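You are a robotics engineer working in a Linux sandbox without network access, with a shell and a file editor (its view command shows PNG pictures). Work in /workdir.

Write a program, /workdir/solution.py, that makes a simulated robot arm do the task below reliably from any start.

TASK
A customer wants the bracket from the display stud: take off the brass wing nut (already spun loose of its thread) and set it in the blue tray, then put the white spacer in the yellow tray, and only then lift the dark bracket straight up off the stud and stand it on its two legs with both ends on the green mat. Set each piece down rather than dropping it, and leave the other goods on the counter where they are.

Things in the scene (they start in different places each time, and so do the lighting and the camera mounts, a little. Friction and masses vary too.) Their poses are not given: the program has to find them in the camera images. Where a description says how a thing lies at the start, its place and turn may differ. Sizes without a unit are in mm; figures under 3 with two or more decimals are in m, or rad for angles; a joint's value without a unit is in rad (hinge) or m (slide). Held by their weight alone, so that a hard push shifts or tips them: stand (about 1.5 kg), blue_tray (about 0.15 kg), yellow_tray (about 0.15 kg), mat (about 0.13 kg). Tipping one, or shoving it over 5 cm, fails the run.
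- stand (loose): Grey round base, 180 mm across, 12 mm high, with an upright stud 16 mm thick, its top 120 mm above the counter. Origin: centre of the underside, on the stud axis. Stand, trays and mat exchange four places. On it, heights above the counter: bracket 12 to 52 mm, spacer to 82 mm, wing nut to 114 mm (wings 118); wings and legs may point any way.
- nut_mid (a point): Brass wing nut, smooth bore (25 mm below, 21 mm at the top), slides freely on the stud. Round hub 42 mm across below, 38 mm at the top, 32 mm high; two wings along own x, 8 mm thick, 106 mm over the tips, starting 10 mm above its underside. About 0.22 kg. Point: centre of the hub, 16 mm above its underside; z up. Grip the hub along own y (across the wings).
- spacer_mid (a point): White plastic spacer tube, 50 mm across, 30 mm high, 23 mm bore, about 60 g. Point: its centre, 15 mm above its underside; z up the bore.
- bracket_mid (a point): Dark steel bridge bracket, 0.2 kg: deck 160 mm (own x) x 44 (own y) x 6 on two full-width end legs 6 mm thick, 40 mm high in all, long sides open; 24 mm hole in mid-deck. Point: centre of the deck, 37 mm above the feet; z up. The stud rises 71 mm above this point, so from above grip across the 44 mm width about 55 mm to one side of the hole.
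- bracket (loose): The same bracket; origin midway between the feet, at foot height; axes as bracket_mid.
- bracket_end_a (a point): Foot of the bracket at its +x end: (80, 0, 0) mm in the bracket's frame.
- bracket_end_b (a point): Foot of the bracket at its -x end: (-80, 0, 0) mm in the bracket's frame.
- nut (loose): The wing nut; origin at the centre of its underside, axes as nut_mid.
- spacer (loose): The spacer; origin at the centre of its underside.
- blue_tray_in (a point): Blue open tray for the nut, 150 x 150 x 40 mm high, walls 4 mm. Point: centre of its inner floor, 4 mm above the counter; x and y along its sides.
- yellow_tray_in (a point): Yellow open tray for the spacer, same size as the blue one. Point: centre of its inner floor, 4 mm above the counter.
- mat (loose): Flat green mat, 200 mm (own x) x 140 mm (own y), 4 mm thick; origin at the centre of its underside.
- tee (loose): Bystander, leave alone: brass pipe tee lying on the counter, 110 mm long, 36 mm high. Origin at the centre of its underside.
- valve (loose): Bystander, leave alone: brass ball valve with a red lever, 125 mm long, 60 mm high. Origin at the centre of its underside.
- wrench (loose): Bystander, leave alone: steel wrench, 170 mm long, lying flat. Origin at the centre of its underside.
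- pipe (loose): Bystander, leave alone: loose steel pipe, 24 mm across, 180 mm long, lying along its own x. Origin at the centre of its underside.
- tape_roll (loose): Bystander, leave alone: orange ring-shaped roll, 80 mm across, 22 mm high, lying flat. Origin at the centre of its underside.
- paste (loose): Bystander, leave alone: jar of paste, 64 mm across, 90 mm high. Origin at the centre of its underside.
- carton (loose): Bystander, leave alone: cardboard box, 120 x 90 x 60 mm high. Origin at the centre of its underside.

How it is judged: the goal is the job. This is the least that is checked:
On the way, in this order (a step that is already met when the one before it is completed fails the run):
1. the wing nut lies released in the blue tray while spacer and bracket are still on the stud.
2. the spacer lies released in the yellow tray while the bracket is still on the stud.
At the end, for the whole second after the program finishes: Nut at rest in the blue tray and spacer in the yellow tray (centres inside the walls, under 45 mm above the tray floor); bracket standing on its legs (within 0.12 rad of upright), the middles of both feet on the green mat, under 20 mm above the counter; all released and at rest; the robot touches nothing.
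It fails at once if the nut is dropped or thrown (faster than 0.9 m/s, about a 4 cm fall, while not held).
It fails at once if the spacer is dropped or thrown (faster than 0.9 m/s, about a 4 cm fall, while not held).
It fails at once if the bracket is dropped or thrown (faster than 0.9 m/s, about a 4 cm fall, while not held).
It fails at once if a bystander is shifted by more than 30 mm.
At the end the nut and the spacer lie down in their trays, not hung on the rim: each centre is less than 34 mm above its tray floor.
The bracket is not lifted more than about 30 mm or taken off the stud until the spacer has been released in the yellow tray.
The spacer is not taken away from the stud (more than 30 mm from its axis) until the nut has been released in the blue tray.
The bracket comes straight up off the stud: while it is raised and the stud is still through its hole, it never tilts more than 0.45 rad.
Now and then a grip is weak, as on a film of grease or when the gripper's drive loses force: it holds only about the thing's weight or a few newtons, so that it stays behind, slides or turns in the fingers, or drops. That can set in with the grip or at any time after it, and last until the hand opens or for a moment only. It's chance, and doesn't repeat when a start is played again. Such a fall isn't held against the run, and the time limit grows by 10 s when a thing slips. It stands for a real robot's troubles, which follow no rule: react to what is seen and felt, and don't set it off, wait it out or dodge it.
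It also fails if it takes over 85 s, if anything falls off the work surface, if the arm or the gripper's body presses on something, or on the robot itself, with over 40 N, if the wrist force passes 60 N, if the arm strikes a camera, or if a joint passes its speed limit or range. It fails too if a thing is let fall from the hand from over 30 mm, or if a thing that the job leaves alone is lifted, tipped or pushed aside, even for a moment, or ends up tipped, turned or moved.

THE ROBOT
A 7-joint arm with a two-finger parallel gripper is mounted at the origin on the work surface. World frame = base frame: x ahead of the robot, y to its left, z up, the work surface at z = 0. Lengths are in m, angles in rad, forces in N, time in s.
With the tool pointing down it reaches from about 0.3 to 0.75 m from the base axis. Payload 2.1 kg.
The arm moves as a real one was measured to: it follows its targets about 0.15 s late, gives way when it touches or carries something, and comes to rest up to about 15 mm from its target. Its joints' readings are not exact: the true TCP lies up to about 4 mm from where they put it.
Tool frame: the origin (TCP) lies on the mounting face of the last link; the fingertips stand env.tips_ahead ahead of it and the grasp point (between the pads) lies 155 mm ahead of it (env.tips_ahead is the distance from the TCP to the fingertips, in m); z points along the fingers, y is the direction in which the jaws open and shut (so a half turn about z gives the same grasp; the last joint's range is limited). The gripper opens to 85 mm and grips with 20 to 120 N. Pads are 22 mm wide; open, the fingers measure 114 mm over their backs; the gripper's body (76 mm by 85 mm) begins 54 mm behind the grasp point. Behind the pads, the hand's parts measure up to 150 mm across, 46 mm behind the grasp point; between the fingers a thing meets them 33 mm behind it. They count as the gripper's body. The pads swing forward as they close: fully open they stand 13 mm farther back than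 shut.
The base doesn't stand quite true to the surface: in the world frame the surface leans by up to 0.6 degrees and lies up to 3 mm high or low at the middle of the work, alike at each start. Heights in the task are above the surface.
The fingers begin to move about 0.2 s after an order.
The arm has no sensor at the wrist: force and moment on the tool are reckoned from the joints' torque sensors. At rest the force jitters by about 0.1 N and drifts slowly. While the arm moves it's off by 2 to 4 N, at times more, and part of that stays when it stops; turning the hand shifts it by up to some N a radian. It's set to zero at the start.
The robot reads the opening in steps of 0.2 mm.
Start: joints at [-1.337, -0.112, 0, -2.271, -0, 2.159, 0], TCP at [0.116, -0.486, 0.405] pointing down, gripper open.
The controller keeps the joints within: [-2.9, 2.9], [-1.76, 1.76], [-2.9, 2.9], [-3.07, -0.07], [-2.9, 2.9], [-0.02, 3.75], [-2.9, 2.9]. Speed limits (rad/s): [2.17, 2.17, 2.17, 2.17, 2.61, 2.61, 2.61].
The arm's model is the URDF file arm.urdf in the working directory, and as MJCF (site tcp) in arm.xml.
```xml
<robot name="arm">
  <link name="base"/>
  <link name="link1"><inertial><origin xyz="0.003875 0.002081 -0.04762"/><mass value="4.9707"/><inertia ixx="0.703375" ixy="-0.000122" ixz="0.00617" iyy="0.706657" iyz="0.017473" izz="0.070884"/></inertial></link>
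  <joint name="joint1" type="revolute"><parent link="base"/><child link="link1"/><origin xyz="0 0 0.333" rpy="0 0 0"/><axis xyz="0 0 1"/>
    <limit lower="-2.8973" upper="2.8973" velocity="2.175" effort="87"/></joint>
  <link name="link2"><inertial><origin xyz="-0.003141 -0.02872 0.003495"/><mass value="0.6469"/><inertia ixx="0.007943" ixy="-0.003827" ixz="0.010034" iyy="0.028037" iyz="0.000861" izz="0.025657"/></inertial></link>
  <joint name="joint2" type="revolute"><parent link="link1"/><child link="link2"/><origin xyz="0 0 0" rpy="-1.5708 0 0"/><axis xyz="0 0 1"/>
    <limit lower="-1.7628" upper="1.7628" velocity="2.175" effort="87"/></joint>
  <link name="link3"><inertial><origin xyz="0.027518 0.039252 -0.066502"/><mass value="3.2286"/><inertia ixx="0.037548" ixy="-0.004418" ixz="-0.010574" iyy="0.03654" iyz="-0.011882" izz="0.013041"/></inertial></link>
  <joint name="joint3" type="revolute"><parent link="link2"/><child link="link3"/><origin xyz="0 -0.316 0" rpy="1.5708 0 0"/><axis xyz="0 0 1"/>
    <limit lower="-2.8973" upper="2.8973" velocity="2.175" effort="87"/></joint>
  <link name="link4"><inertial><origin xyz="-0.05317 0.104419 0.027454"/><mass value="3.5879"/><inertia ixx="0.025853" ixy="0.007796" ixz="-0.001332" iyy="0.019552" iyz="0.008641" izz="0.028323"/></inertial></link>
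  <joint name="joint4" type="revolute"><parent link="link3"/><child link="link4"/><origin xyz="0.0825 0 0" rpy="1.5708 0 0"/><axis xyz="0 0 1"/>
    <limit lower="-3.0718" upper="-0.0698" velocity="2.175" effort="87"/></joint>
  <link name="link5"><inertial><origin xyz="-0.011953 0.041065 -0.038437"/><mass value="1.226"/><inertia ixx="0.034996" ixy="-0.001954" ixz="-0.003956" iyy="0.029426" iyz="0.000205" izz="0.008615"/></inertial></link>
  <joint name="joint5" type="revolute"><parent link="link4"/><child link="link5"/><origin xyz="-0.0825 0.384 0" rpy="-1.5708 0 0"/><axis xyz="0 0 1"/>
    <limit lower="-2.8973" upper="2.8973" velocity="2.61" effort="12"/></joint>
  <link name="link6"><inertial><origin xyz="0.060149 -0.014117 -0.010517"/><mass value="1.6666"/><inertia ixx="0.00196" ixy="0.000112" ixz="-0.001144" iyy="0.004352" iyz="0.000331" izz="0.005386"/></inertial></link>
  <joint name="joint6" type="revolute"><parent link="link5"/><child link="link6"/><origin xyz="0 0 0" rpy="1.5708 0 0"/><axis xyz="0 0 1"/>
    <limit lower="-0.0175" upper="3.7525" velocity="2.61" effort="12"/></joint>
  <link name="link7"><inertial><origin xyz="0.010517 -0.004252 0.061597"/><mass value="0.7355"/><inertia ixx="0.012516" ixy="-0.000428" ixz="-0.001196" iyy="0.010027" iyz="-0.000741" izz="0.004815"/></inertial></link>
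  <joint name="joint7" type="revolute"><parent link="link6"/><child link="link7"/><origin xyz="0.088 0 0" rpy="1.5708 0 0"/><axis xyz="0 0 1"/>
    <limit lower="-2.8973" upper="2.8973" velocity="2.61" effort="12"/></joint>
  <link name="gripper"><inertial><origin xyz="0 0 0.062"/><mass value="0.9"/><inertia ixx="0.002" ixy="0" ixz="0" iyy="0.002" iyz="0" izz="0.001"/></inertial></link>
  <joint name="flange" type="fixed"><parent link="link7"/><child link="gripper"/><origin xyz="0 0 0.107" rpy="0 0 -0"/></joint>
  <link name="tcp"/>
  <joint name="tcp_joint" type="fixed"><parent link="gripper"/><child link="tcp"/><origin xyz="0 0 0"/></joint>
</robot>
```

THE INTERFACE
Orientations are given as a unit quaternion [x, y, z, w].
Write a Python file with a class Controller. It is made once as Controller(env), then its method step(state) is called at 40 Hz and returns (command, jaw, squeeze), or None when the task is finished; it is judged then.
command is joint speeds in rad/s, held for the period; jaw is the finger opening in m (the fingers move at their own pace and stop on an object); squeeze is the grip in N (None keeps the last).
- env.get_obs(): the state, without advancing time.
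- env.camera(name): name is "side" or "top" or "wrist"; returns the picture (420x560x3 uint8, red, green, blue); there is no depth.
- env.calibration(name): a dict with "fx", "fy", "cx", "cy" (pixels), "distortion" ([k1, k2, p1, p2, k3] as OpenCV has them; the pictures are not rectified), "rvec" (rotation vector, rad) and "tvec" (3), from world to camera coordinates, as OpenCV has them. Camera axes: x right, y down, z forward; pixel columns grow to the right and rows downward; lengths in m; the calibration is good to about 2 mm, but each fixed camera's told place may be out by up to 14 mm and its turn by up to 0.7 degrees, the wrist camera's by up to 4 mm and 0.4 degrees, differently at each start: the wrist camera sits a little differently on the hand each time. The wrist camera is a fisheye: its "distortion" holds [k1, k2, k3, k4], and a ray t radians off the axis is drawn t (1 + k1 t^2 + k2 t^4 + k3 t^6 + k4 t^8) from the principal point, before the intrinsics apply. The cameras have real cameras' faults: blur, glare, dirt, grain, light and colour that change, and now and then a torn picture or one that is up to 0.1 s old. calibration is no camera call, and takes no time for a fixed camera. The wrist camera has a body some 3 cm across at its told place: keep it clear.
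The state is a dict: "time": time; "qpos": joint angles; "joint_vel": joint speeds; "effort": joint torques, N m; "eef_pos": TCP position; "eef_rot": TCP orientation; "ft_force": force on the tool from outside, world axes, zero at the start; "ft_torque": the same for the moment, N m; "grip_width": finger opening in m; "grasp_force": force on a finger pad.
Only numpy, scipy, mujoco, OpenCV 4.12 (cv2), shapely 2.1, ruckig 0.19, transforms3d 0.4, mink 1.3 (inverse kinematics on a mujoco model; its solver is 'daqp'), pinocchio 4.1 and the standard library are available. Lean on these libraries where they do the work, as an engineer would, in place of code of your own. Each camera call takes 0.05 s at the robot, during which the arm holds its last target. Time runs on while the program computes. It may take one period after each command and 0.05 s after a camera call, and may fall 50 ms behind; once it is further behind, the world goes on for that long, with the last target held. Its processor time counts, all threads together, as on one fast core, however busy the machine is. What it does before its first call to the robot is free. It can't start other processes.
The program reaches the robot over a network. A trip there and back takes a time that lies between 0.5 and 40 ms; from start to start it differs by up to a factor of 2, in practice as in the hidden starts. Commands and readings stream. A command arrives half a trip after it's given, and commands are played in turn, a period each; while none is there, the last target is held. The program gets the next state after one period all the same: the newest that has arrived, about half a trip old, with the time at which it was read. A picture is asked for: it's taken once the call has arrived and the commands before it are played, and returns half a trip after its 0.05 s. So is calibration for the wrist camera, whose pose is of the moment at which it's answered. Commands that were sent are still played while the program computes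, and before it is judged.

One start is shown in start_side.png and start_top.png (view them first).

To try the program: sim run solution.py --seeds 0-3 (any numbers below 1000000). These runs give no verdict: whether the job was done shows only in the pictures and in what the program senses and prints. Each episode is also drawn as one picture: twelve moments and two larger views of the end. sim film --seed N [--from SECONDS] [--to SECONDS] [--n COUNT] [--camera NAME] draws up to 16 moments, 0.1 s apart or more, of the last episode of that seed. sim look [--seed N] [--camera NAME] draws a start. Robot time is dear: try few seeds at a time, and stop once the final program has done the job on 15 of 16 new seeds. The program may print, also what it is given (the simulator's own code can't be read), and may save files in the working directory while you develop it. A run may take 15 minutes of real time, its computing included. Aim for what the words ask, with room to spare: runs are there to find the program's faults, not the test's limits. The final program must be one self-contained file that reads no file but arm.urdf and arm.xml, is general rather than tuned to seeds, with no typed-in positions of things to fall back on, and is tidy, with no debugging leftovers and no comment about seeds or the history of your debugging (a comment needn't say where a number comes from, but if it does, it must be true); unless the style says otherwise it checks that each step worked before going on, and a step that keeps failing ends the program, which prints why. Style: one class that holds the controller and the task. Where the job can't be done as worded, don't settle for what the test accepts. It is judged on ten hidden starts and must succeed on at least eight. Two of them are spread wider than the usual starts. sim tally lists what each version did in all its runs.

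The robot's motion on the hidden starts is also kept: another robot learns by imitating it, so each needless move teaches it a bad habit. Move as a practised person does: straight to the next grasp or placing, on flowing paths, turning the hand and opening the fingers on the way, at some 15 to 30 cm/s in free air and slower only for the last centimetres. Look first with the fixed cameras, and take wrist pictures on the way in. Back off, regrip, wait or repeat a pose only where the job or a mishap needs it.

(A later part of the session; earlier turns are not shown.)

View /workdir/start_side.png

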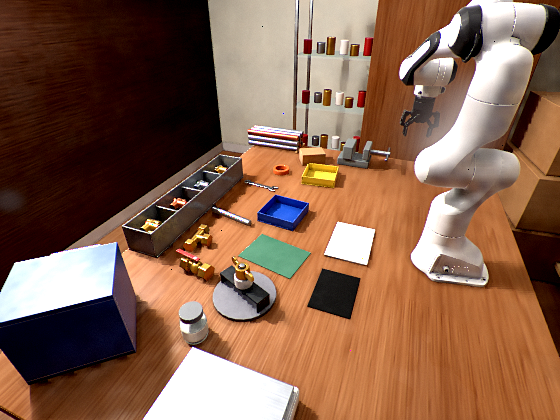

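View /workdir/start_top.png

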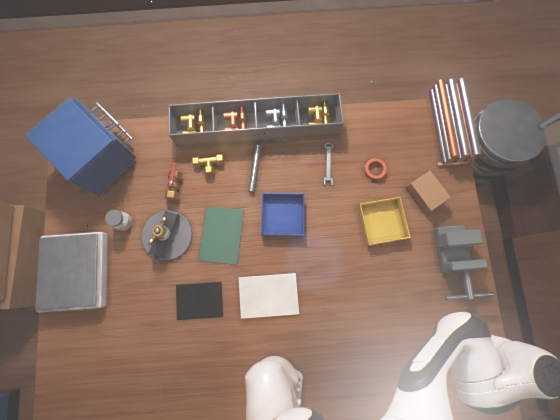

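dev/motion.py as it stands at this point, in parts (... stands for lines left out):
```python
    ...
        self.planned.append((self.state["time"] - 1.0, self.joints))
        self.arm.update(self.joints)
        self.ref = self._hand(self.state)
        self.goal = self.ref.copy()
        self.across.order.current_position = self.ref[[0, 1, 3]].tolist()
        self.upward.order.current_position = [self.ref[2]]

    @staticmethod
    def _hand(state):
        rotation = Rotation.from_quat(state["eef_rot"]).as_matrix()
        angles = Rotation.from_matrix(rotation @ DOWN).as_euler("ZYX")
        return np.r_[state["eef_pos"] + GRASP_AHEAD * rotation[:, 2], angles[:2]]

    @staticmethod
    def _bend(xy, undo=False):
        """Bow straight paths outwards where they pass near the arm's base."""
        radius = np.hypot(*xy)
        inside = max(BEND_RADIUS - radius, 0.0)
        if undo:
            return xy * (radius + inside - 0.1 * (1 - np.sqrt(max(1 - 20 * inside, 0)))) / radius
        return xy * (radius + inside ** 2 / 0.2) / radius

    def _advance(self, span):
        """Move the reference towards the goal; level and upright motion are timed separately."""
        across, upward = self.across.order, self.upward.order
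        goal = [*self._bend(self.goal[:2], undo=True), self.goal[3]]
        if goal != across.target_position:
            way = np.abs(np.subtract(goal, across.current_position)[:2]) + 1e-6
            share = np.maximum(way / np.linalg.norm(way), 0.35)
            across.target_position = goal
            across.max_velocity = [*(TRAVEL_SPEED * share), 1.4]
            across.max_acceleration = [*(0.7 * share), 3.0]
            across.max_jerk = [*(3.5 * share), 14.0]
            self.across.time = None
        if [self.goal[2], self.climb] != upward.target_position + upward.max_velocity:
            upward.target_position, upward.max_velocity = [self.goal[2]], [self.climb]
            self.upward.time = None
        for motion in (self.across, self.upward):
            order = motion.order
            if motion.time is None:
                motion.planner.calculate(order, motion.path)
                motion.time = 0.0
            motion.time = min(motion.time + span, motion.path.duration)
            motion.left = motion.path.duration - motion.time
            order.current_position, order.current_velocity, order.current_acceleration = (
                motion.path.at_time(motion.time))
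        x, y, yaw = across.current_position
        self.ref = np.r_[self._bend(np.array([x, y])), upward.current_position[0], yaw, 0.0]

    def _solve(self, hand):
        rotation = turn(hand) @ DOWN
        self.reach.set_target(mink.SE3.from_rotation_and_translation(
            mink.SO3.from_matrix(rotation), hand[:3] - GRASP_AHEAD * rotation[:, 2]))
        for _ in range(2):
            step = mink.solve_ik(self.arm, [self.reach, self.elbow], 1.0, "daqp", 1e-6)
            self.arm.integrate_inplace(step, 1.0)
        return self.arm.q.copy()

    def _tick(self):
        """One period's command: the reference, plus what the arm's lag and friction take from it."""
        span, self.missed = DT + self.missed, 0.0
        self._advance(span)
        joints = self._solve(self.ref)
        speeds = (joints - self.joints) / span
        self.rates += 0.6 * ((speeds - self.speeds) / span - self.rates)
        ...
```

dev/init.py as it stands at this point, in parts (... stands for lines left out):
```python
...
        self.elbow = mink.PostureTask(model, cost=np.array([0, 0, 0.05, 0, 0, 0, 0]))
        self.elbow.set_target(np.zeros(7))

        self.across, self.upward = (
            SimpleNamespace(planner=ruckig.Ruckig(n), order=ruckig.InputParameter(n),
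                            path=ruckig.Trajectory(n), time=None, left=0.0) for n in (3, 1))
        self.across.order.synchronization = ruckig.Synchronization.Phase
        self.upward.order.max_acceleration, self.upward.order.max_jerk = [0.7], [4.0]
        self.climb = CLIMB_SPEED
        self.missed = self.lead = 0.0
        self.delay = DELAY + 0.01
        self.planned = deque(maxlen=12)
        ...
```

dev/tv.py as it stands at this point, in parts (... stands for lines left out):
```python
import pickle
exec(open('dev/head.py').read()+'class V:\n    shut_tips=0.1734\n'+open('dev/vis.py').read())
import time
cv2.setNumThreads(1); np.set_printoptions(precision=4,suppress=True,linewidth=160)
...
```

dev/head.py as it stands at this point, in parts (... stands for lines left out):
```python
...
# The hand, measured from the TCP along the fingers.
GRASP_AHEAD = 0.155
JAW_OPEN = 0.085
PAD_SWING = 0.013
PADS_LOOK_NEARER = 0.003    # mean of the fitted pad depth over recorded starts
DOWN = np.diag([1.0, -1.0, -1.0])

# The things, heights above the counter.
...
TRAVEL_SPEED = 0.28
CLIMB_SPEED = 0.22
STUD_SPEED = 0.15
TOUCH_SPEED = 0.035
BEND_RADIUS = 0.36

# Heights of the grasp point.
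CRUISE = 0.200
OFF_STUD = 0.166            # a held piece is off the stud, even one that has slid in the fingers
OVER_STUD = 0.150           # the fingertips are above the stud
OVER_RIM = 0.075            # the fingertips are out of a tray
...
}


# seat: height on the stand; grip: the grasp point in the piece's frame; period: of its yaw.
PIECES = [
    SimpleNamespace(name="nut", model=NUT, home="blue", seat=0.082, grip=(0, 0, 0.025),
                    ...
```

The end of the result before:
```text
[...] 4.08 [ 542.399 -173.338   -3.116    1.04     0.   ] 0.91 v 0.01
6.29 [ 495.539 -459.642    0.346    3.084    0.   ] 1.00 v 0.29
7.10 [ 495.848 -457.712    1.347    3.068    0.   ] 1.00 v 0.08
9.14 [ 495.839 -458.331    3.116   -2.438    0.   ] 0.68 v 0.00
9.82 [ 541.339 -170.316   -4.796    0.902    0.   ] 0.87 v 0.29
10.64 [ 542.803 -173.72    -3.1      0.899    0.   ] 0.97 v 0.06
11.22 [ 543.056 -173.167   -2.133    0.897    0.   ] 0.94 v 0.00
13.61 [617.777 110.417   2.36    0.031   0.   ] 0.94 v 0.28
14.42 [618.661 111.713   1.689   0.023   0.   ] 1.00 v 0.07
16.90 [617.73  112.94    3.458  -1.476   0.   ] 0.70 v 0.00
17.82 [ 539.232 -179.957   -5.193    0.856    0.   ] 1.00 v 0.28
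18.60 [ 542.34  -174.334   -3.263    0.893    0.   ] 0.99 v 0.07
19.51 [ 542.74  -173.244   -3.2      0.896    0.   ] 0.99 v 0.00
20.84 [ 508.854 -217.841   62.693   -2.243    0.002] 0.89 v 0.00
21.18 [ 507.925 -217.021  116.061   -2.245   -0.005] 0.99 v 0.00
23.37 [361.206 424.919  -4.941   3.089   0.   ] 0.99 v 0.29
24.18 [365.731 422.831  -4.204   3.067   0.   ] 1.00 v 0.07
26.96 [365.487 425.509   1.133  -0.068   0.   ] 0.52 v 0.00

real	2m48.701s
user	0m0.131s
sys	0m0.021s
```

View /workdir/pics/b.png

View /workdir/pics/a.png

View /workdir/pics/film_20_1.png

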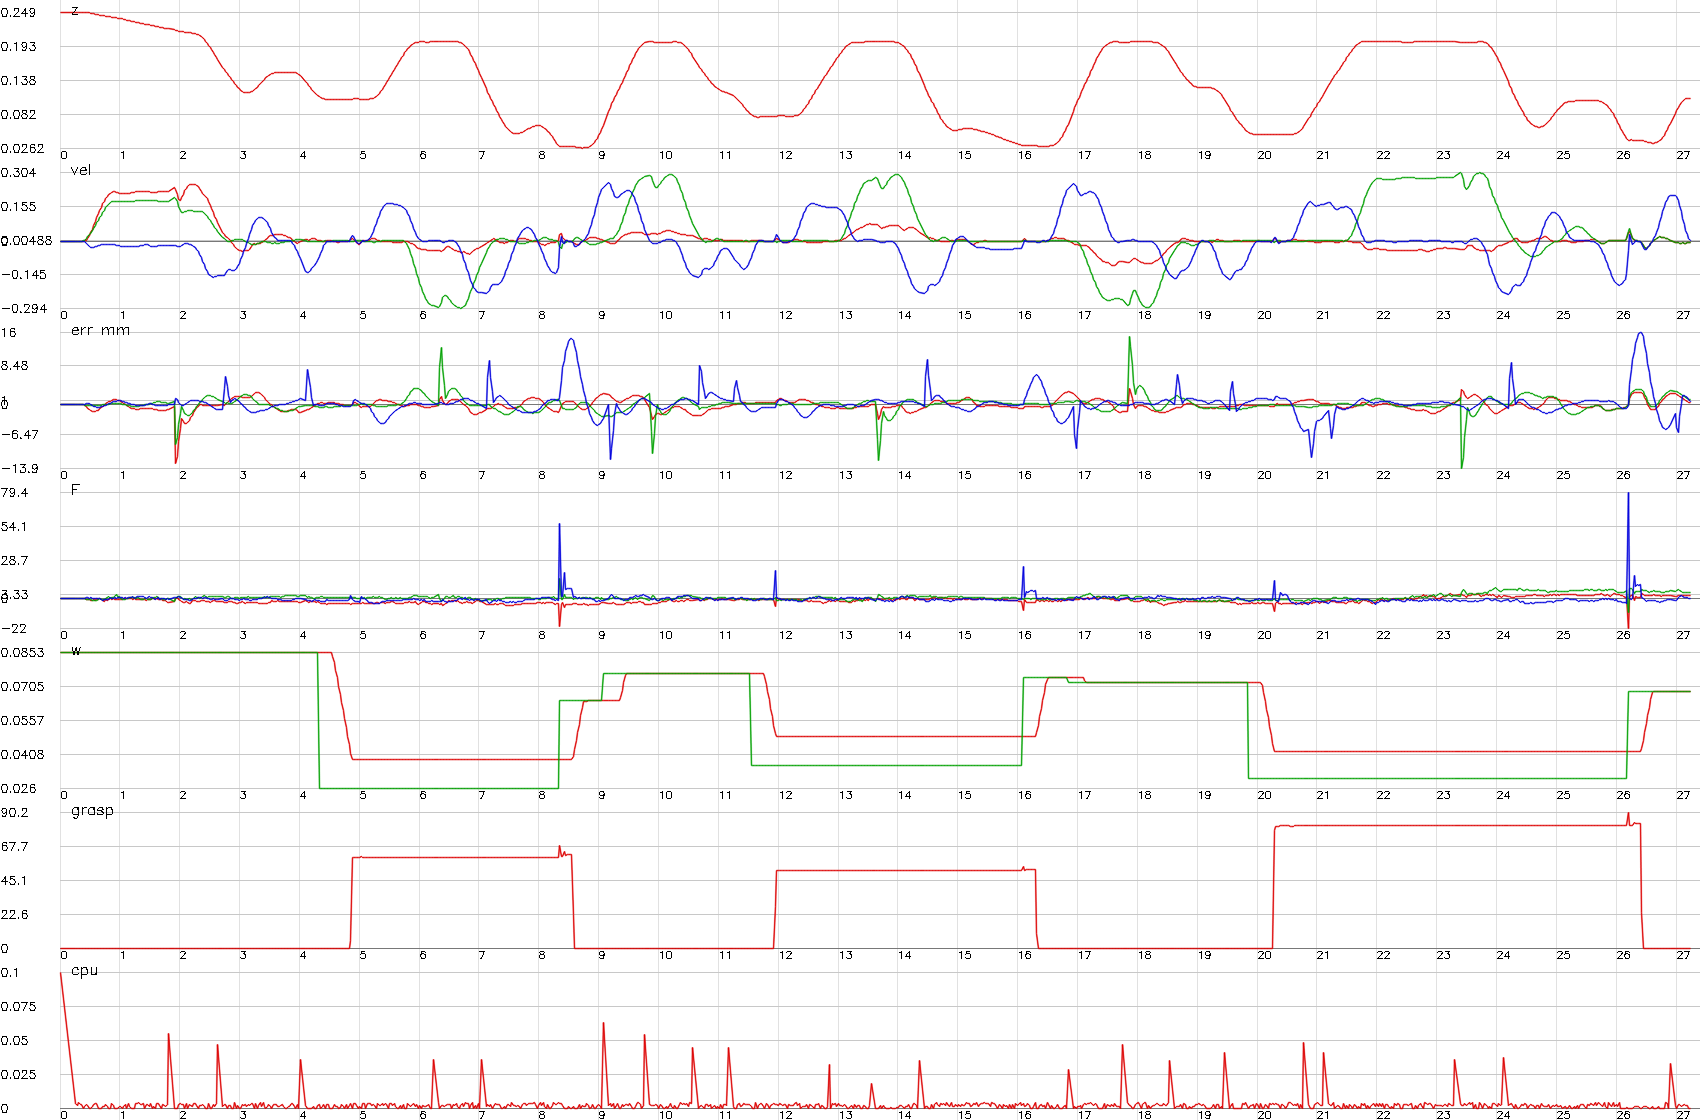

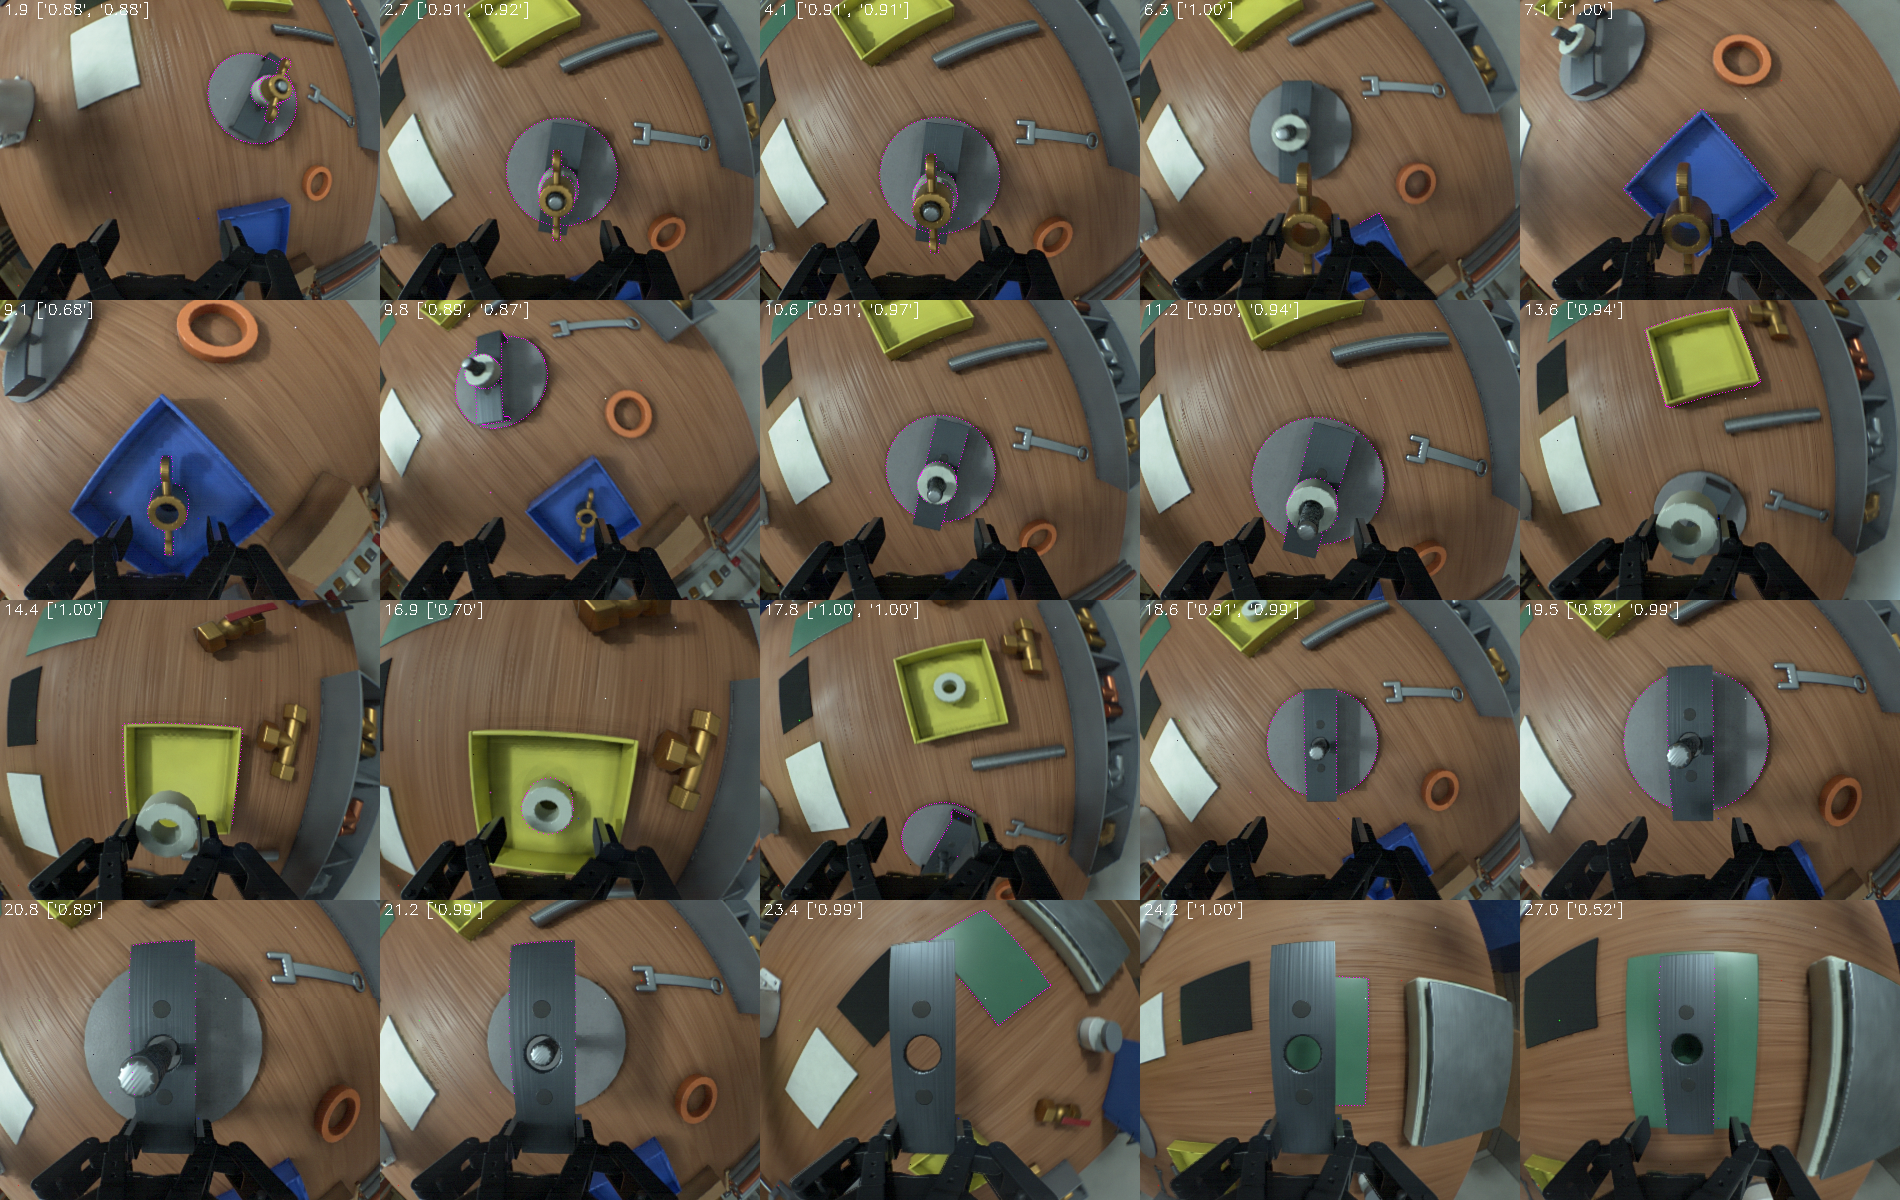

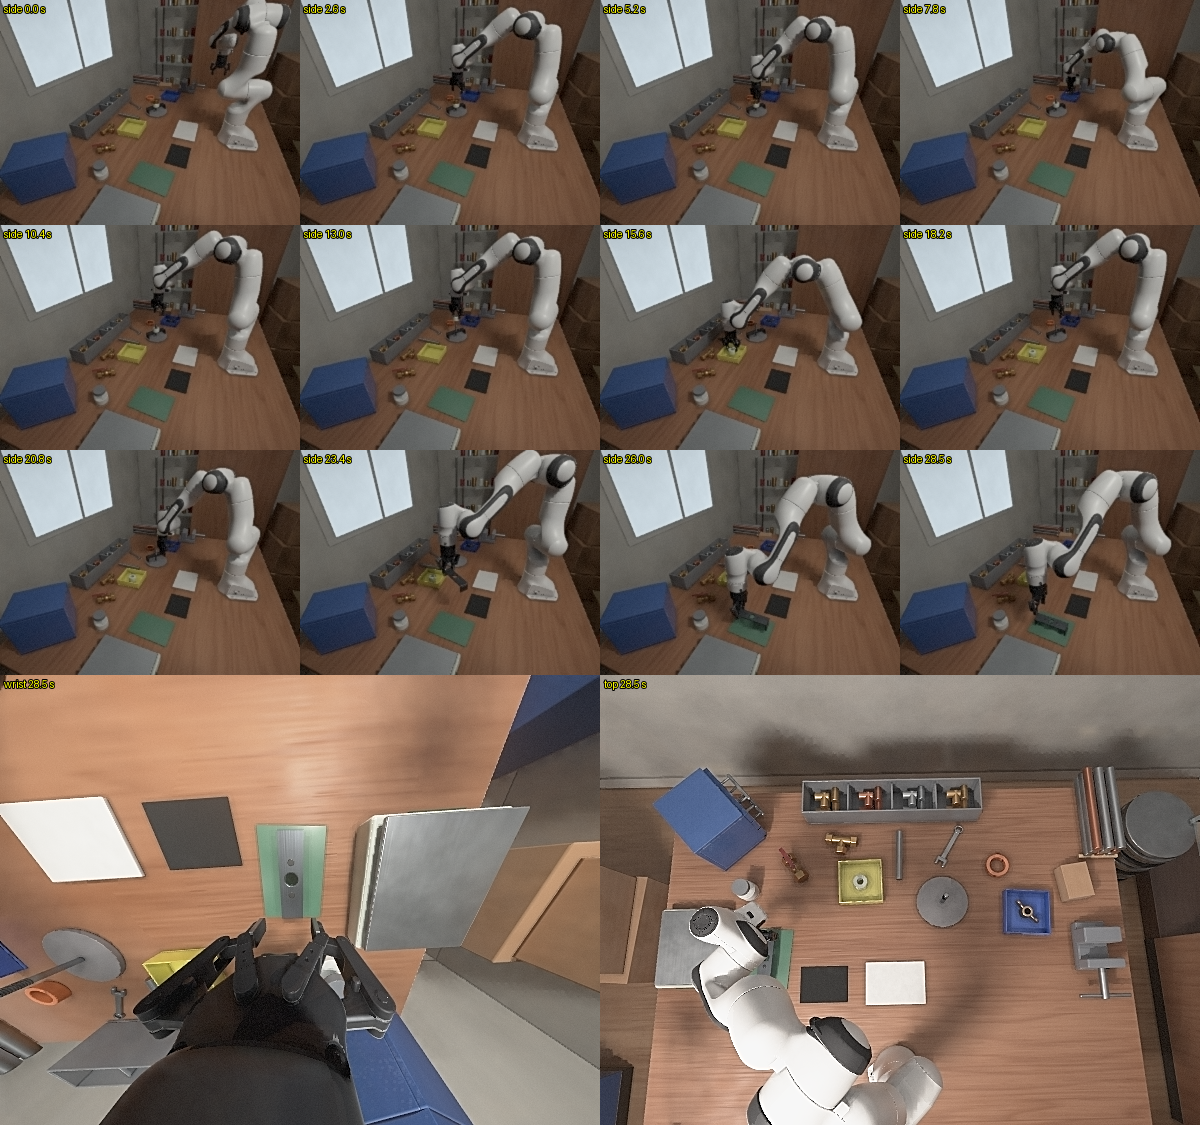

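```bash
cd /workdir; python - <<'E'
s=open('dev/motion.py').read()
a=s.index('    def _advance'); b=s.index('    def _solve')
s=s[:a]+'''    @staticmethod
    def _plan(motion, target):
        motion.order.target_position = list(target)
        motion.planner.calculate(motion.order, motion.path)
        motion.time, motion.left = 0.0, motion.path.duration

    def _level_target(self, hand):
        return np.r_[self._bend(hand[:2], undo=True), hand[3]]

    def _cross(self, hand):
        """Set off in a straight line to above a hand pose, turning on the way."""
        order = self.across.order
        target = self._level_target(hand) - self.nudge.order.target_position
        way = np.abs(target - order.current_position)[:2] + 1e-6
        share = np.maximum(way / np.linalg.norm(way), 0.35 if any(order.current_velocity) else 0.01)
        order.max_velocity = [*(TRAVEL_SPEED * share), 1.4]
        order.max_acceleration = [*(0.7 * share), 3.0]
        order.max_jerk = [*(3.5 * share), 14.0]
        self._plan(self.across, target)

    def _steer(self, hand):
        """Lay a correction over the crossing, which keeps its own timing."""
        target = self._level_target(hand) - self.across.order.target_position
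        change = np.abs(target - self.nudge.order.target_position)
        if change[:2].max() > 0.0007 or change[2] > 0.025:
            self.nudge.order.minimum_duration = float(np.clip(self.across.left, 0.25, 0.7))
            self._plan(self.nudge, target)

    def _climb(self, height, speed, then=0.0):
        """Go up or down to a height; from there on, move at the speed then."""
        self.upward.order.max_velocity, self.upward.order.target_velocity = [speed], [then]
        self._plan(self.upward, [height])

    def _advance(self, span):
        for motion in (self.across, self.nudge, self.upward):
            order = motion.order
            if motion.left > 0 or any(order.target_velocity):
                motion.time += span
                motion.left = max(motion.path.duration - motion.time, 0.0)
                now = motion.path.at_time(motion.time)
                if motion.left == 0 and not any(order.target_velocity):
                    now = order.target_position, order.target_velocity, order.target_acceleration
                order.current_position, order.current_velocity, order.current_acceleration = now
        x, y, yaw = np.add(self.across.order.current_position, self.nudge.order.current_position)
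        self.ref = np.r_[self._bend(np.array([x, y])), self.upward.order.current_position[0], yaw, 0.0]

    def _finish_move(self):
        while self.across.left + self.nudge.left + self.upward.left > 0:
            yield self._tick()

'''+s[b:]
s=s.replace("        self.goal = self.ref.copy()\n","")
open('dev/motion.py','w').write(s)
s=open('dev/init.py').read()
a=s.index('        self.across, self.upward'); b=s.index('        self.missed')
s=s[:a]+'''        self.across, self.nudge, self.upward = (
            SimpleNamespace(planner=ruckig.Ruckig(n), order=ruckig.InputParameter(n),
                            path=ruckig.Trajectory(n), time=0.0, left=0.0) for n in (3, 3, 1))
        self.across.order.synchronization = ruckig.Synchronization.Phase
        self.nudge.order.max_velocity = [0.12, 0.12, 1.0]
        self.nudge.order.max_acceleration = [0.5, 0.5, 3.0]
        self.nudge.order.max_jerk = [3.0, 3.0, 14.0]
        self.upward.order.max_acceleration, self.upward.order.max_jerk = [0.7], [4.0]
'''+s[b:]
open('dev/init.py','w').write(s)

s=open('dev/head.py').read()
a=s.index('# seat: height'); b=s.index('def tint')
s=s[:a]+'''def lying(piece, rotation=np.eye(3), **changes):
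    """A piece as it may lie after a fall: turned, centred on its own z axis and resting on z = 0."""
    corners = np.vstack([points for _, points in piece.model]) @ rotation.T
    low, high = corners.min(0), corners.max(0)
    model = moved(piece.model, -np.r_[(low + high)[:2] / 2, low[2]], rotation)
    return SimpleNamespace(**{**vars(piece), "model": model, "seat": None, **changes})


# seat: height on the stand; grip: the grasp point in the piece's frame; period: of its yaw.
PIECES = {piece.name: piece for piece in (
    SimpleNamespace(name="nut", model=NUT, home="blue", seat=0.082, grip=(0, 0, 0.025),
                    width=0.040, opening=0.076, squeeze=60.0, period=np.pi),
    SimpleNamespace(name="spacer", model=SPACER, home="yellow", seat=0.052, grip=(0, 0, 0.029),
                    width=0.050, opening=0.076, squeeze=50.0, period=None),
    SimpleNamespace(name="bracket", model=BRACKET, home="green", seat=0.012, grip=(0.058, 0, 0.038),
                    width=0.044, opening=0.072, squeeze=80.0, period=np.pi))}
ROLLED, PITCHED = Rotation.from_rotvec(np.pi / 2 * np.eye(3)[:2]).as_matrix()
FALLEN = {
    "nut": [lying(PIECES["nut"]), lying(PIECES["nut"], ROLLED, width=0.032)],
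    "spacer": [lying(PIECES["spacer"], grip=(0, 0, 0.024)), lying(PIECES["spacer"], PITCHED, period=np.pi)],
    "bracket": [lying(PIECES["bracket"], grip=(0, 0, 0.038)), lying(PIECES["bracket"], ROLLED, grip=None),
                lying(PIECES["bracket"], ROLLED @ ROLLED, grip=None)],
}


'''+s[b:]
s=s.replace("TOUCH_SPEED = 0.035","TOUCH_SPEED = 0.025")
open('dev/head.py','w').write(s)

s=open('dev/task.py').read()
b=s.index('    def _choose_yaw')
s='''    # ------------------------------------------------------------------ the task

    def _task(self):
        if not any(self._survey() for _ in range(TRIES)):
            print("Stopped: the stand, the trays and the mat are not all to be seen.")
            return
        self._start_motion()
        for name in PIECES:
            reason = yield from self._deliver(PIECES[name])
            if reason:
                print(f"Stopped: the {name} {reason}.")
                break
        else:
            print("Done: nut and spacer are in their trays and the bracket stands on the mat.")
        yield from self._finish_move()

    def _deliver(self, piece):
        """Bring a piece to its place.  Like each step, returns what went wrong, or None."""
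        for _ in range(TRIES):
            trouble = ((yield from self._pick(piece)) or (yield from self._lift(piece))
                       or (yield from self._set_down(piece)))
            if not trouble:
                return None
            print(f"{self.state['time']:.1f} s: the {piece.name} {trouble}.")
            piece = yield from self._find_again(piece)
            if piece is None:
                return f"{trouble} and is not to be found"
            if piece.grip is None:
                return "has fallen over, and this program cannot stand it up"
            if piece.seat is None and self._at_home(piece, self.loose.pose):
                return None
        return f"is not in its place after {TRIES} tries"

    def _pick(self, piece):
        """Go to a piece, on the stud or lying loose, and grip it."""
        on_stud = piece.seat is not None
        self.squeeze = piece.squeeze
        self.stand.doubt = max(self.stand.doubt, 0.003)
        self.legs_known = False

        def where():
            return self._on_stud(piece) if on_stud else self.loose.pose.copy()

        def see(view):
            seen = self._see_stand(view, piece) if on_stud else self._see_loose(view, piece)
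            self.jaw = piece.opening
            return seen

        yaw = self._choose_yaw(where(), piece.grip, piece.period, beside=not on_stud)

        def aim():
            return self._grip_pose(piece, where(), yaw, piece.period)

        def descend():
            self._climb(aim()[2], STUD_SPEED)

        if not (yield from self._approach(aim, see, descend, OVER_STUD, STUD_SPEED)):
            return "could not be seen"
        free = np.median(self.forces)
        last_look = self.state["time"] + self.across.left + 0.05
        while last_look or self.upward.left > 0.25 or self.nudge.left > 0.3:
            if last_look and self.state["time"] > last_look and self.upward.left < 0.6:
                last_look = None
                see((yield from self._look()))
                self._steer(aim())
                if abs(aim()[2] - self.upward.order.target_position[0]) > 0.002:
                    descend()
            if self.forces[-1] - free > 10.0:
                return "could not be reached: the hand met something"
            yield self._tick()
        return (yield from self._close(piece))

    def _close(self, piece):
        self.jaw = piece.width - 0.014
        widths = deque([self.state["grip_width"]], maxlen=3)
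        for _ in range(60):
            yield self._tick()
            widths.append(self.state["grip_width"])
            self.touching = widths[-1] < piece.width + 0.008
            if self.touching and np.ptp(widths) < 0.0005:
                break
        self.touching = False
        if abs(widths[-1] - piece.width) > 0.008:
            return "was not between the fingers"
        self.held, self.droop = widths[-1], 0.0
        return None

    def _dropped(self):
        return self.held is not None and self.state["grip_width"] < max(self.held - 0.007, self.jaw + 0.002)

    def _lift(self, piece):
        """Draw the piece straight up until it is clear of the stud."""
        start = self.ref[2]
        self._climb(CRUISE, STUD_SPEED)
        looks = [start + 0.020, start + 0.065] if piece.name == "bracket" else []
        while self.ref[2] < OFF_STUD:
            if self._dropped():
                return "stayed behind"
            if looks and self.ref[2] > looks[0]:
                looks.pop(0)
                self._see_held((yield from self._look()), piece)
                if self.droop > 0.08:
                    self.squeeze = LIGHT_GRIP
                    self._climb(start + 0.002, 0.1)
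                    yield from self._finish_move()
                    return "turned in the fingers"
            yield self._tick()
        return None

    def _set_down(self, piece):
        """Carry the piece to its place, lower it until it is felt to stand, let go and rise."""
        home = self.homes[piece.home]
        # Wings go along a tray's diagonal, the bracket along the mat.
        skew, period = {"nut": (np.pi / 4, np.pi / 2), "spacer": (0, None), "bracket": (0, np.pi)}[piece.name]
        yaw = self._choose_yaw(home.pose + (0, 0, 0, skew, 0), piece.grip, period)

        def aim():
            return self._grip_pose(piece, home.pose + (0, 0, FLOOR, skew, 0), yaw, period)

        def see(view):
            if piece.name == "bracket":
                self._see_held(view, piece)
            held_at = view.held_at - (0, 0, 0, 0, self.droop)
            view.hand += [self._hull(view, place(points - piece.grip, held_at))[1] for _, points in piece.model]
            return self._see_home(view, piece.home)

        def descend():
            self._climb(aim()[2] + 0.008, CLIMB_SPEED, then=-TOUCH_SPEED)

        near_stud = piece.name == "bracket" and np.linalg.norm((home.pose - self.stand.pose)[:2]) < 0.25
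        gate = piece.grip[2] + (0.100 if near_stud else RIM + 0.025)
        if not (yield from self._approach(aim, see, descend, gate, CLIMB_SPEED)):
            return "fell from the hand" if self._dropped() else "could not be put down: its place was not seen"
        floor = aim()[2]
        if not (yield from self._touch_down(floor)):
            return "fell from the hand"
        height = self._hand(self.state)[2]
        print("touch", round(height - floor, 4))
        if not (yield from self._let_go(piece)):
            return "is stuck in the hand"
        self._climb(height + 0.075 if piece.name == "bracket" else CRUISE, CLIMB_SPEED)
        while self.ref[2] < (height + 0.07 if piece.name == "bracket" else OVER_RIM):
            yield self._tick()
        pose = aim()
        pose[:3] = place(-np.array(piece.grip), pose)
        pose, share = self._fit((yield from self._look()), piece.model, pose,
                                (0.01, 0.01, 0.004, 0.15, 0), (9, 6, 4, 3, 2))
        print("placed", pose, share)
        if share < 0.35 or not self._at_home(piece, pose):
            return "is not where it was set down"
        return None

    def _touch_down(self, floor):
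        """Follow the descent until the piece pushes back.  Returns whether it is still held."""
        while self.ref[2] > floor - 0.016 and not self._dropped():
            yield self._tick()
            forces = list(self.forces)
            push = np.mean(forces[-2:]) - np.median(forces[:-8])
            if push > (4.0 if self._hand(self.state)[2] < floor + 0.008 else 8.0):
                break
        self._climb(self._hand(self.state)[2], STUD_SPEED)
        return not self._dropped()

    def _let_go(self, piece):
        self.held, self.touching = None, True
        self.jaw = piece.opening
        gripped = self.state["grip_width"]
        for _ in range(40):
            if self.state["grip_width"] > min(gripped + 0.002, piece.opening - 0.002):
                self.touching = False
                return True
            yield self._tick()
        self.touching = False
        return False

    def _approach(self, aim, see, descend, gate, speed):
        """Cross to above aim() and round the corner downwards, so as to pass the height gate in line.

        see(view) refines the aim from wrist pictures.  Returns whether the gate was passed.
        """
        looks, spare, seen, falling = [1.0, 0.2], TRIES, False, False
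        self._cross(aim())
        if self.ref[2] > CRUISE + 0.01:
            self._climb(CRUISE, max((self.ref[2] - CRUISE) / (self.across.left + 0.3), 0.02))
        while not self._dropped():
            if looks and self.across.left < looks[0]:
                looks.pop(0)
                seen = see((yield from self._look())) or seen
                self._steer(aim())
                if not (seen or looks):
                    if not spare:
                        break
                    looks, spare = [0.01], spare - 1
            order = self.nudge.order
            astray = np.abs(np.subtract(order.target_position, order.current_position)) > (0.012, 0.012, 0.2)
            needed = max(self.across.left, self.nudge.left - 0.2 if astray.any() else 0)
            fall = max(self.ref[2] - gate, 0) / speed
            if falling and astray.any() and needed > fall + 0.1:
                falling = False
                self._climb(min(gate, self.ref[2]), speed)
            elif not falling and seen and (needed == 0 or (self.ref[2] > gate and needed < fall + 0.25)):
                falling = True
                descend()
            if falling and self.ref[2] < gate and not looks:
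                return True
            yield self._tick()
        return False

    def _find_again(self, piece):
        """After a mishap, look for the piece.  Returns it as it now lies, or None."""
        here = self._hand(self.state)
        self._climb(self.ref[2], STUD_SPEED)
        self._cross(here)
        yield from self._let_go(piece)
        original = PIECES[piece.name]
        if np.linalg.norm((here - self.stand.pose)[:2]) < 0.07:
            self._climb(max(self.ref[2], OVER_STUD), STUD_SPEED)
            yield from self._finish_move()
            if self._still_on_stud((yield from self._look()), original):
                return original
        for y in (here[1], here[1], 0.3 * np.sign(here[1]), 0.0, -0.3 * np.sign(here[1])):
            self._climb(LOOK_OUT, CLIMB_SPEED)
            while self.ref[2] < OVER_STUD:
                yield self._tick()
            if y != here[1]:
                spot = np.array([0.5, y, 0, 0, 0])
                spot[3] = self._choose_yaw(spot, (0, 0, 0), None)
                self._cross(spot)
            yield from self._finish_move()
            view = yield from self._look()
            found = self._search(view, piece.name)
            if found:
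                return found
            if self._still_on_stud(view, original):
                return original
        return None

    def _at_home(self, piece, pose):
        """Whether a piece at a pose lies well inside its tray, or stands with both feet on the mat."""
        home = self.homes[piece.home].pose
        if piece.name == "bracket":
            feet = (place(box((-0.08, 0.08), (0,), (0,)), pose) - home[:3]) @ turn(home)
            return (np.abs(feet[:, :2]) < (0.094, 0.05)).all()
        ends = box((-0.05, 0.05) if piece.name == "nut" else (0,), (0,), (0,))
        centre, tips = (np.abs((place(p, pose) - home[:3]) @ turn(home))[:, :2] for p in (0 * ends, ends))
        return centre.max() < 0.052 and tips.max() < 0.072

    @staticmethod
    def _grip_pose(piece, pose, yaw, period):
        """The hand's pose for a piece's pose, taking of the like yaws the one nearest to yaw."""
        pose = np.r_[pose[:3], yaw + wrap(pose[3] - yaw, period) if period else yaw, 0]
        return np.r_[place(np.array(piece.grip), pose), pose[3:]]

'''+s[b:]
a=s.index('    def _choose_yaw'); b=s.index('    # ------------------------------------------------------------------ where')
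s=s[:a]+'''    def _choose_yaw(self, pose, grip, period, beside=False):
        """Of the yaws that will do, the one that turns the hand least and suits the arm.

        With beside, the open fingers are also kept off the trays' walls.
        """
        def cost(yaw):
            hand = np.r_[place(np.array(grip), np.r_[pose[:3], yaw, 0]), yaw, 0]
            wrist = np.arctan2(hand[1], hand[0]) - yaw
            total = ((yaw - self.ref[3]) ** 2 + (wrist - self.joints[6]) ** 2 + 0.3 * wrist ** 2
                     + 100 * max(abs(wrist) - 2.4, 0) + 200 * max(np.hypot(*hand[:2]) - 0.72, 0))
            for tray in (self.homes["blue"].pose, self.homes["yellow"].pose) if beside else ():
                fingers = place(box((-0.011, 0.011), (-0.052, -0.04, 0.04, 0.052), (0,)), hand)
                out = np.abs((fingers - tray[:3]) @ turn(tray))[:, :2].max(1)
                total += 1000 * np.maximum(0.012 - np.abs(out - 0.073), 0).sum()
            return total

        period = period or 0.15
        return min(pose[3] + period * np.arange(-int(8 / period), int(8 / period) + 1), key=cost)

'''+s[b:]
s=s.replace("self.turned","self.legs_known")
s=s.replace("        self.homes = {}\n","        self.top, self.top_error = top, np.zeros(3)\n        self.homes = {}\n")
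s=s.replace("""            for home in self.homes.values():
                if home.doubt > 0.02:""","""            self.top_error[:2] += (stand.pose - before)[:2]
            for home in self.homes.values():
                if home.doubt > 0.02:""")
s=s.replace('''"""How far the bracket's free end hangs down in the fingers, as an angle; None if unclear."""''','''"""Measure the angle by which the bracket's free end hangs down in the fingers."""''')
s=s.replace('''        return view.held_at - pose, share
''','''        print("held", (view.held_at - pose).round(3), round(share, 2))
        if share > 0.55:
            self.droop = view.held_at[4] - pose[4]

    def _see_loose(self, view, piece):
        pose, share = self._fit(view, piece.model, self.loose.pose,
                                (0.02, 0.02, 0.002, 0.3 if piece.period else 0, 0), (10, 7, 5, 3, 2))
        if share > 0.45:
            self.loose.pose[[0, 1, 3]] = pose[[0, 1, 3]]
        return share > 0.45

    def _still_on_stud(self, view, piece):
        self.legs_known = False
        self.stand.doubt = 0.01
        if not self._see_stand(view, piece):
            return False
        _, share = self._fit(view, piece.model + moved(stud(piece.seat + 0.03), (0, 0, -piece.seat)),
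                             self._on_stud(piece), (0.003, 0.003, 0.002, 0.1, 0), (4, 3, 2))
        print("on stud", share)
        return share > 0.55

    def _ground(self, pose):
        """The height of what a loose piece at a pose lies on."""
        for home in self.homes.values():
            if np.abs((pose[:3] - home.pose[:3]) @ turn(home.pose))[:2].max() < 0.07:
                return home.pose[2] + FLOOR
        return self.stand.pose[2] + (0.012 if np.linalg.norm((pose - self.stand.pose)[:2]) < 0.09 else 0.001)

    def _search(self, view, name):
        """Look for a fallen piece below the hand by matching its outlines, in each way it may lie."""
        cell, level = 0.003, 0.025
        centre = (view.eye + view.held_at[:3])[:2] / 2
        xs, ys = (c + cell * np.arange(-90, 91) for c in centre)
        amount = tint(FALLEN[name][0].model[0][0], self._plan_view(view, xs, ys, level))
        slope = np.stack(np.gradient(cv2.GaussianBlur(amount, (0, 0), 1.0)))
        slope /= np.hypot(*slope) + 0.02
        guesses = []
        for piece in FALLEN[name]:
            best, best_yaw = np.full(amount.shape, -1.0), np.zeros(amount.shape)
            for yaw in np.arange(0, 2 * np.pi, 0.2) if piece.period else (0.0,):
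                pose = np.r_[view.eye[:2], 0, yaw, 0]
                spots, along, _ = self._outline(SimpleNamespace(eye=view.eye, hand=[]), piece.model, pose, cell)
                offsets = self._shadow(view, place(spots, pose)) * (view.eye[2] - level)
                rows, columns = np.round(offsets / cell).astype(int).T + 34
                inward = (along @ turn(pose).T)[:, 1::-1] * (-1, 1)
                kernels = np.zeros((2, 69, 69), np.float32)
                np.add.at(kernels, (slice(None), rows, columns), inward.T / len(spots))
                score = sum(cv2.filter2D(image, -1, kernel) for image, kernel in zip(slope, kernels))
                best_yaw[score > best], best = yaw, np.maximum(score, best)
            peaks = np.argwhere(best == cv2.dilate(best, np.ones((11, 11))))
            for i, j in sorted(peaks, key=lambda peak: -best[tuple(peak)])[:3]:
                pose = np.array([xs[i], ys[j], 0, best_yaw[i, j], 0])
                pose[2] = self._ground(pose)
                pose, share = self._fit(view, piece.model, pose, (0.01, 0.01, 0.002, 0.2, 0), (5, 4, 3, 3, 2))
                print("guess", pose.round(3), round(best[i, j], 2), round(share, 2), self._was_there(piece, pose))
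                if share > 0.55 and not self._was_there(piece, pose):
                    guesses.append((share + best[i, j], pose, piece))
        if not guesses:
            return None
        _, pose, piece = max(guesses, key=lambda guess: guess[0])
        self.loose = SimpleNamespace(pose=pose)
        return piece

    def _was_there(self, piece, pose):
        """Whether the first top picture already shows something of the piece's colour at a pose."""
        if np.linalg.norm((pose - self.stand.pose)[:2]) < 0.1 or self._ground(pose) > self.stand.pose[2] + 0.0025:
            return False
        rings = np.stack([cone((radius,), (0.02,)) for radius in (0.005, 0.012, 0.07, 0.11)])
        amount = tint(piece.model[0][0], self._sample(self.top, self._project(self.top, rings + pose[:3] - self.top_error)))
        return amount[:2].mean() - np.median(amount[2:]) > 0.12
''')
open('dev/task.py','w').write(s)
s=open('dev/head.py').read()
s=s.replace("CRUISE = 0.200\n","LOOK_OUT = 0.220\nCRUISE = 0.200\n").replace("PAD_SWING = 0.013\n","PAD_SWING = 0.013\nLIGHT_GRIP = 20.0\n")
open('dev/head.py','w').write(s)
E
sh dev/build.sh; cat > dev/ts.py <<'E'
import sys; sys.path.insert(0,'dev')
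from show import *
import time
L,V=load('r1'); P=lambda *a:SimpleNamespace(pose=np.array(a+(0,)))
c.top=V[0]; c.top_error=np.array([.012,-.023,0]); c.stand=P(.5427,-.173,-.003,0); c.homes=dict(blue=P(.496,-.458,0,3.07),yellow=P(.618,.112,0,0.02),green=P(.365,.423,-.004,3.07))
for t,n in ((9.8,'nut'),(17.8,'spacer'),(27,'bracket'),(18.6,'nut'),(18.6,'spacer'),(14.4,'nut'),(14.4,'bracket'),(24.2,'spacer')):
    v=min(V,key=lambda v:abs(v.t-t)); print(t,n); t0=time.time(); r=c._search(v,n); print('->',r and c.loose.pose,time.time()-t0)
E
python dev/ts.py
```

```text
9.8 nut
guess [ 0.493 -0.463  0.004  3.868  0.   ] 0.7 0.79 False
guess [ 0.496 -0.516  0.004  1.4    0.   ] 0.55 0.0 False
guess [ 0.385 -0.549 -0.002  6.2    0.   ] 0.39 0.0 False
guess [ 0.486 -0.465  0.004  3.842  0.   ] 0.44 0.43 False
guess [ 0.501 -0.495  0.004  4.618  0.   ] 0.43 0.33 False
guess [ 0.487 -0.519  0.004  4.2    0.   ] 0.4 0.0 False
-> [ 0.493 -0.463  0.004  3.868  0.   ] 1.0676603317260742
17.8 spacer
guess [ 0.618  0.105  0.004 -0.023  0.   ] 0.91 0.81 False
guess [ 0.382  0.164 -0.002  0.004  0.   ] 0.54 0.2 False
guess [0.597 0.133 0.004 0.009 0.   ] 0.53 0.41 False
guess [0.617 0.105 0.004 5.156 0.   ] 0.42 0.3 False
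guess [ 0.705 -0.189 -0.002  0.802  0.   ] 0.42 0.51 True
guess [0.594 0.128 0.004 4.048 0.   ] 0.41 0.4 False
-> [ 0.618  0.105  0.004 -0.023  0.   ] 0.38199949264526367
27 bracket
guess [ 0.605  0.553 -0.002  0.2    0.   ] 0.67 0.0 False
guess [ 0.378  0.555 -0.002 -0.007  0.   ] 0.66 0.47 False
guess [ 0.584  0.547 -0.002  3.4    0.   ] 0.66 0.0 False
guess [ 0.389  0.612 -0.002 -0.008  0.   ] 0.51 0.35 False
guess [ 0.428  0.612 -0.002 -0.011  0.   ] 0.48 0.36 False
guess [ 0.335  0.613 -0.002 -0.01   0.   ] 0.48 0.36 False
guess [ 0.37   0.556 -0.002  0.003  0.   ] 0.5 0.09 False
guess [ 0.569  0.541 -0.002  3.4    0.   ] 0.39 0.0 False
guess [ 0.494  0.301 -0.002  5.2    0.   ] 0.37 0.0 False
-> None 1.3809525966644287
18.6 nut
guess [ 0.499 -0.4    0.004  4.8    0.   ] 0.37 0.0 False
guess [0.689 0.081 0.004 1.56  0.   ] 0.31 0.24 True
guess [ 0.328 -0.391 -0.002  0.2    0.   ] 0.3 0.0 False
guess [0.686 0.066 0.004 4.564 0.   ] 0.3 0.31 False
guess [ 0.352 -0.388 -0.002  0.2    0.   ] 0.29 0.0 False
guess [ 0.499 -0.421  0.004  0.     0.   ] 0.28 0.0 False
-> None 0.8487744331359863
18.6 spacer
guess [ 0.541 -0.394  0.004  0.     0.   ] 0.66 0.0 False
guess [ 0.651 -0.026 -0.002 -0.002  0.   ] 0.58 0.37 True
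guess [ 0.337  0.053 -0.002 -0.     0.   ] 0.49 0.16 True
guess [ 0.538 -0.391  0.004  4.6    0.   ] 0.46 0.0 False
guess [ 0.65  -0.022 -0.002  4.763  0.   ] 0.45 0.43 True
guess [ 0.559 -0.424  0.004  0.2    0.   ] 0.44 0.0 False
-> None 0.37270212173461914
14.4 nut
guess [0.547 0.11  0.004 1.585 0.   ] 0.47 0.32 True
guess [0.547 0.127 0.004 1.579 0.   ] 0.46 0.36 True
guess [0.549 0.068 0.004 1.626 0.   ] 0.44 0.41 True
guess [ 0.683  0.346 -0.002  3.668  0.   ] 0.39 0.38 False
guess [0.553 0.085 0.004 4.63  0.   ] 0.39 0.18 False
guess [0.549 0.132 0.004 4.809 0.   ] 0.37 0.16 False
-> None 0.9197580814361572
14.4 bracket
guess [ 0.533  0.045 -0.002  1.378  0.   ] 0.53 0.11 False
guess [ 0.474 -0.051 -0.002  3.8    0.   ] 0.53 0.0 False
guess [ 0.534 -0.12   0.009  1.6    0.   ] 0.52 0.0 False
guess [0.628 0.161 0.003 3.165 0.   ] 0.53 0.51 False
guess [0.603 0.161 0.004 3.166 0.   ] 0.44 0.38 False
guess [0.689 0.114 0.004 1.601 0.   ] 0.42 0.62 False
guess [ 0.405 -0.069 -0.002  3.8    0.   ] 0.38 0.0 False
guess [ 0.36   0.035 -0.002  1.548  0.   ] 0.36 0.49 False
guess [ 0.705  0.345 -0.002  3.931  0.   ] 0.35 0.28 True
-> [0.689 0.114 0.004 1.601 0.   ] 1.2240874767303467
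24.2 spacer
guess [ 0.431  0.461 -0.     0.001  0.   ] 0.62 0.24 False
guess [ 0.237  0.429 -0.002  0.     0.   ] 0.58 0.0 False
guess [ 0.295  0.604 -0.002  0.009  0.   ] 0.5 0.26 True
guess [ 0.621  0.489 -0.002  4.8    0.   ] 0.45 0.0 True
guess [ 0.243  0.437 -0.002  4.627  0.   ] 0.43 0.0 False
guess [ 0.433  0.458 -0.002  3.049  0.   ] 0.41 0.59 False
-> [ 0.433  0.458 -0.002  3.049  0.   ] 0.3657381534576416
```

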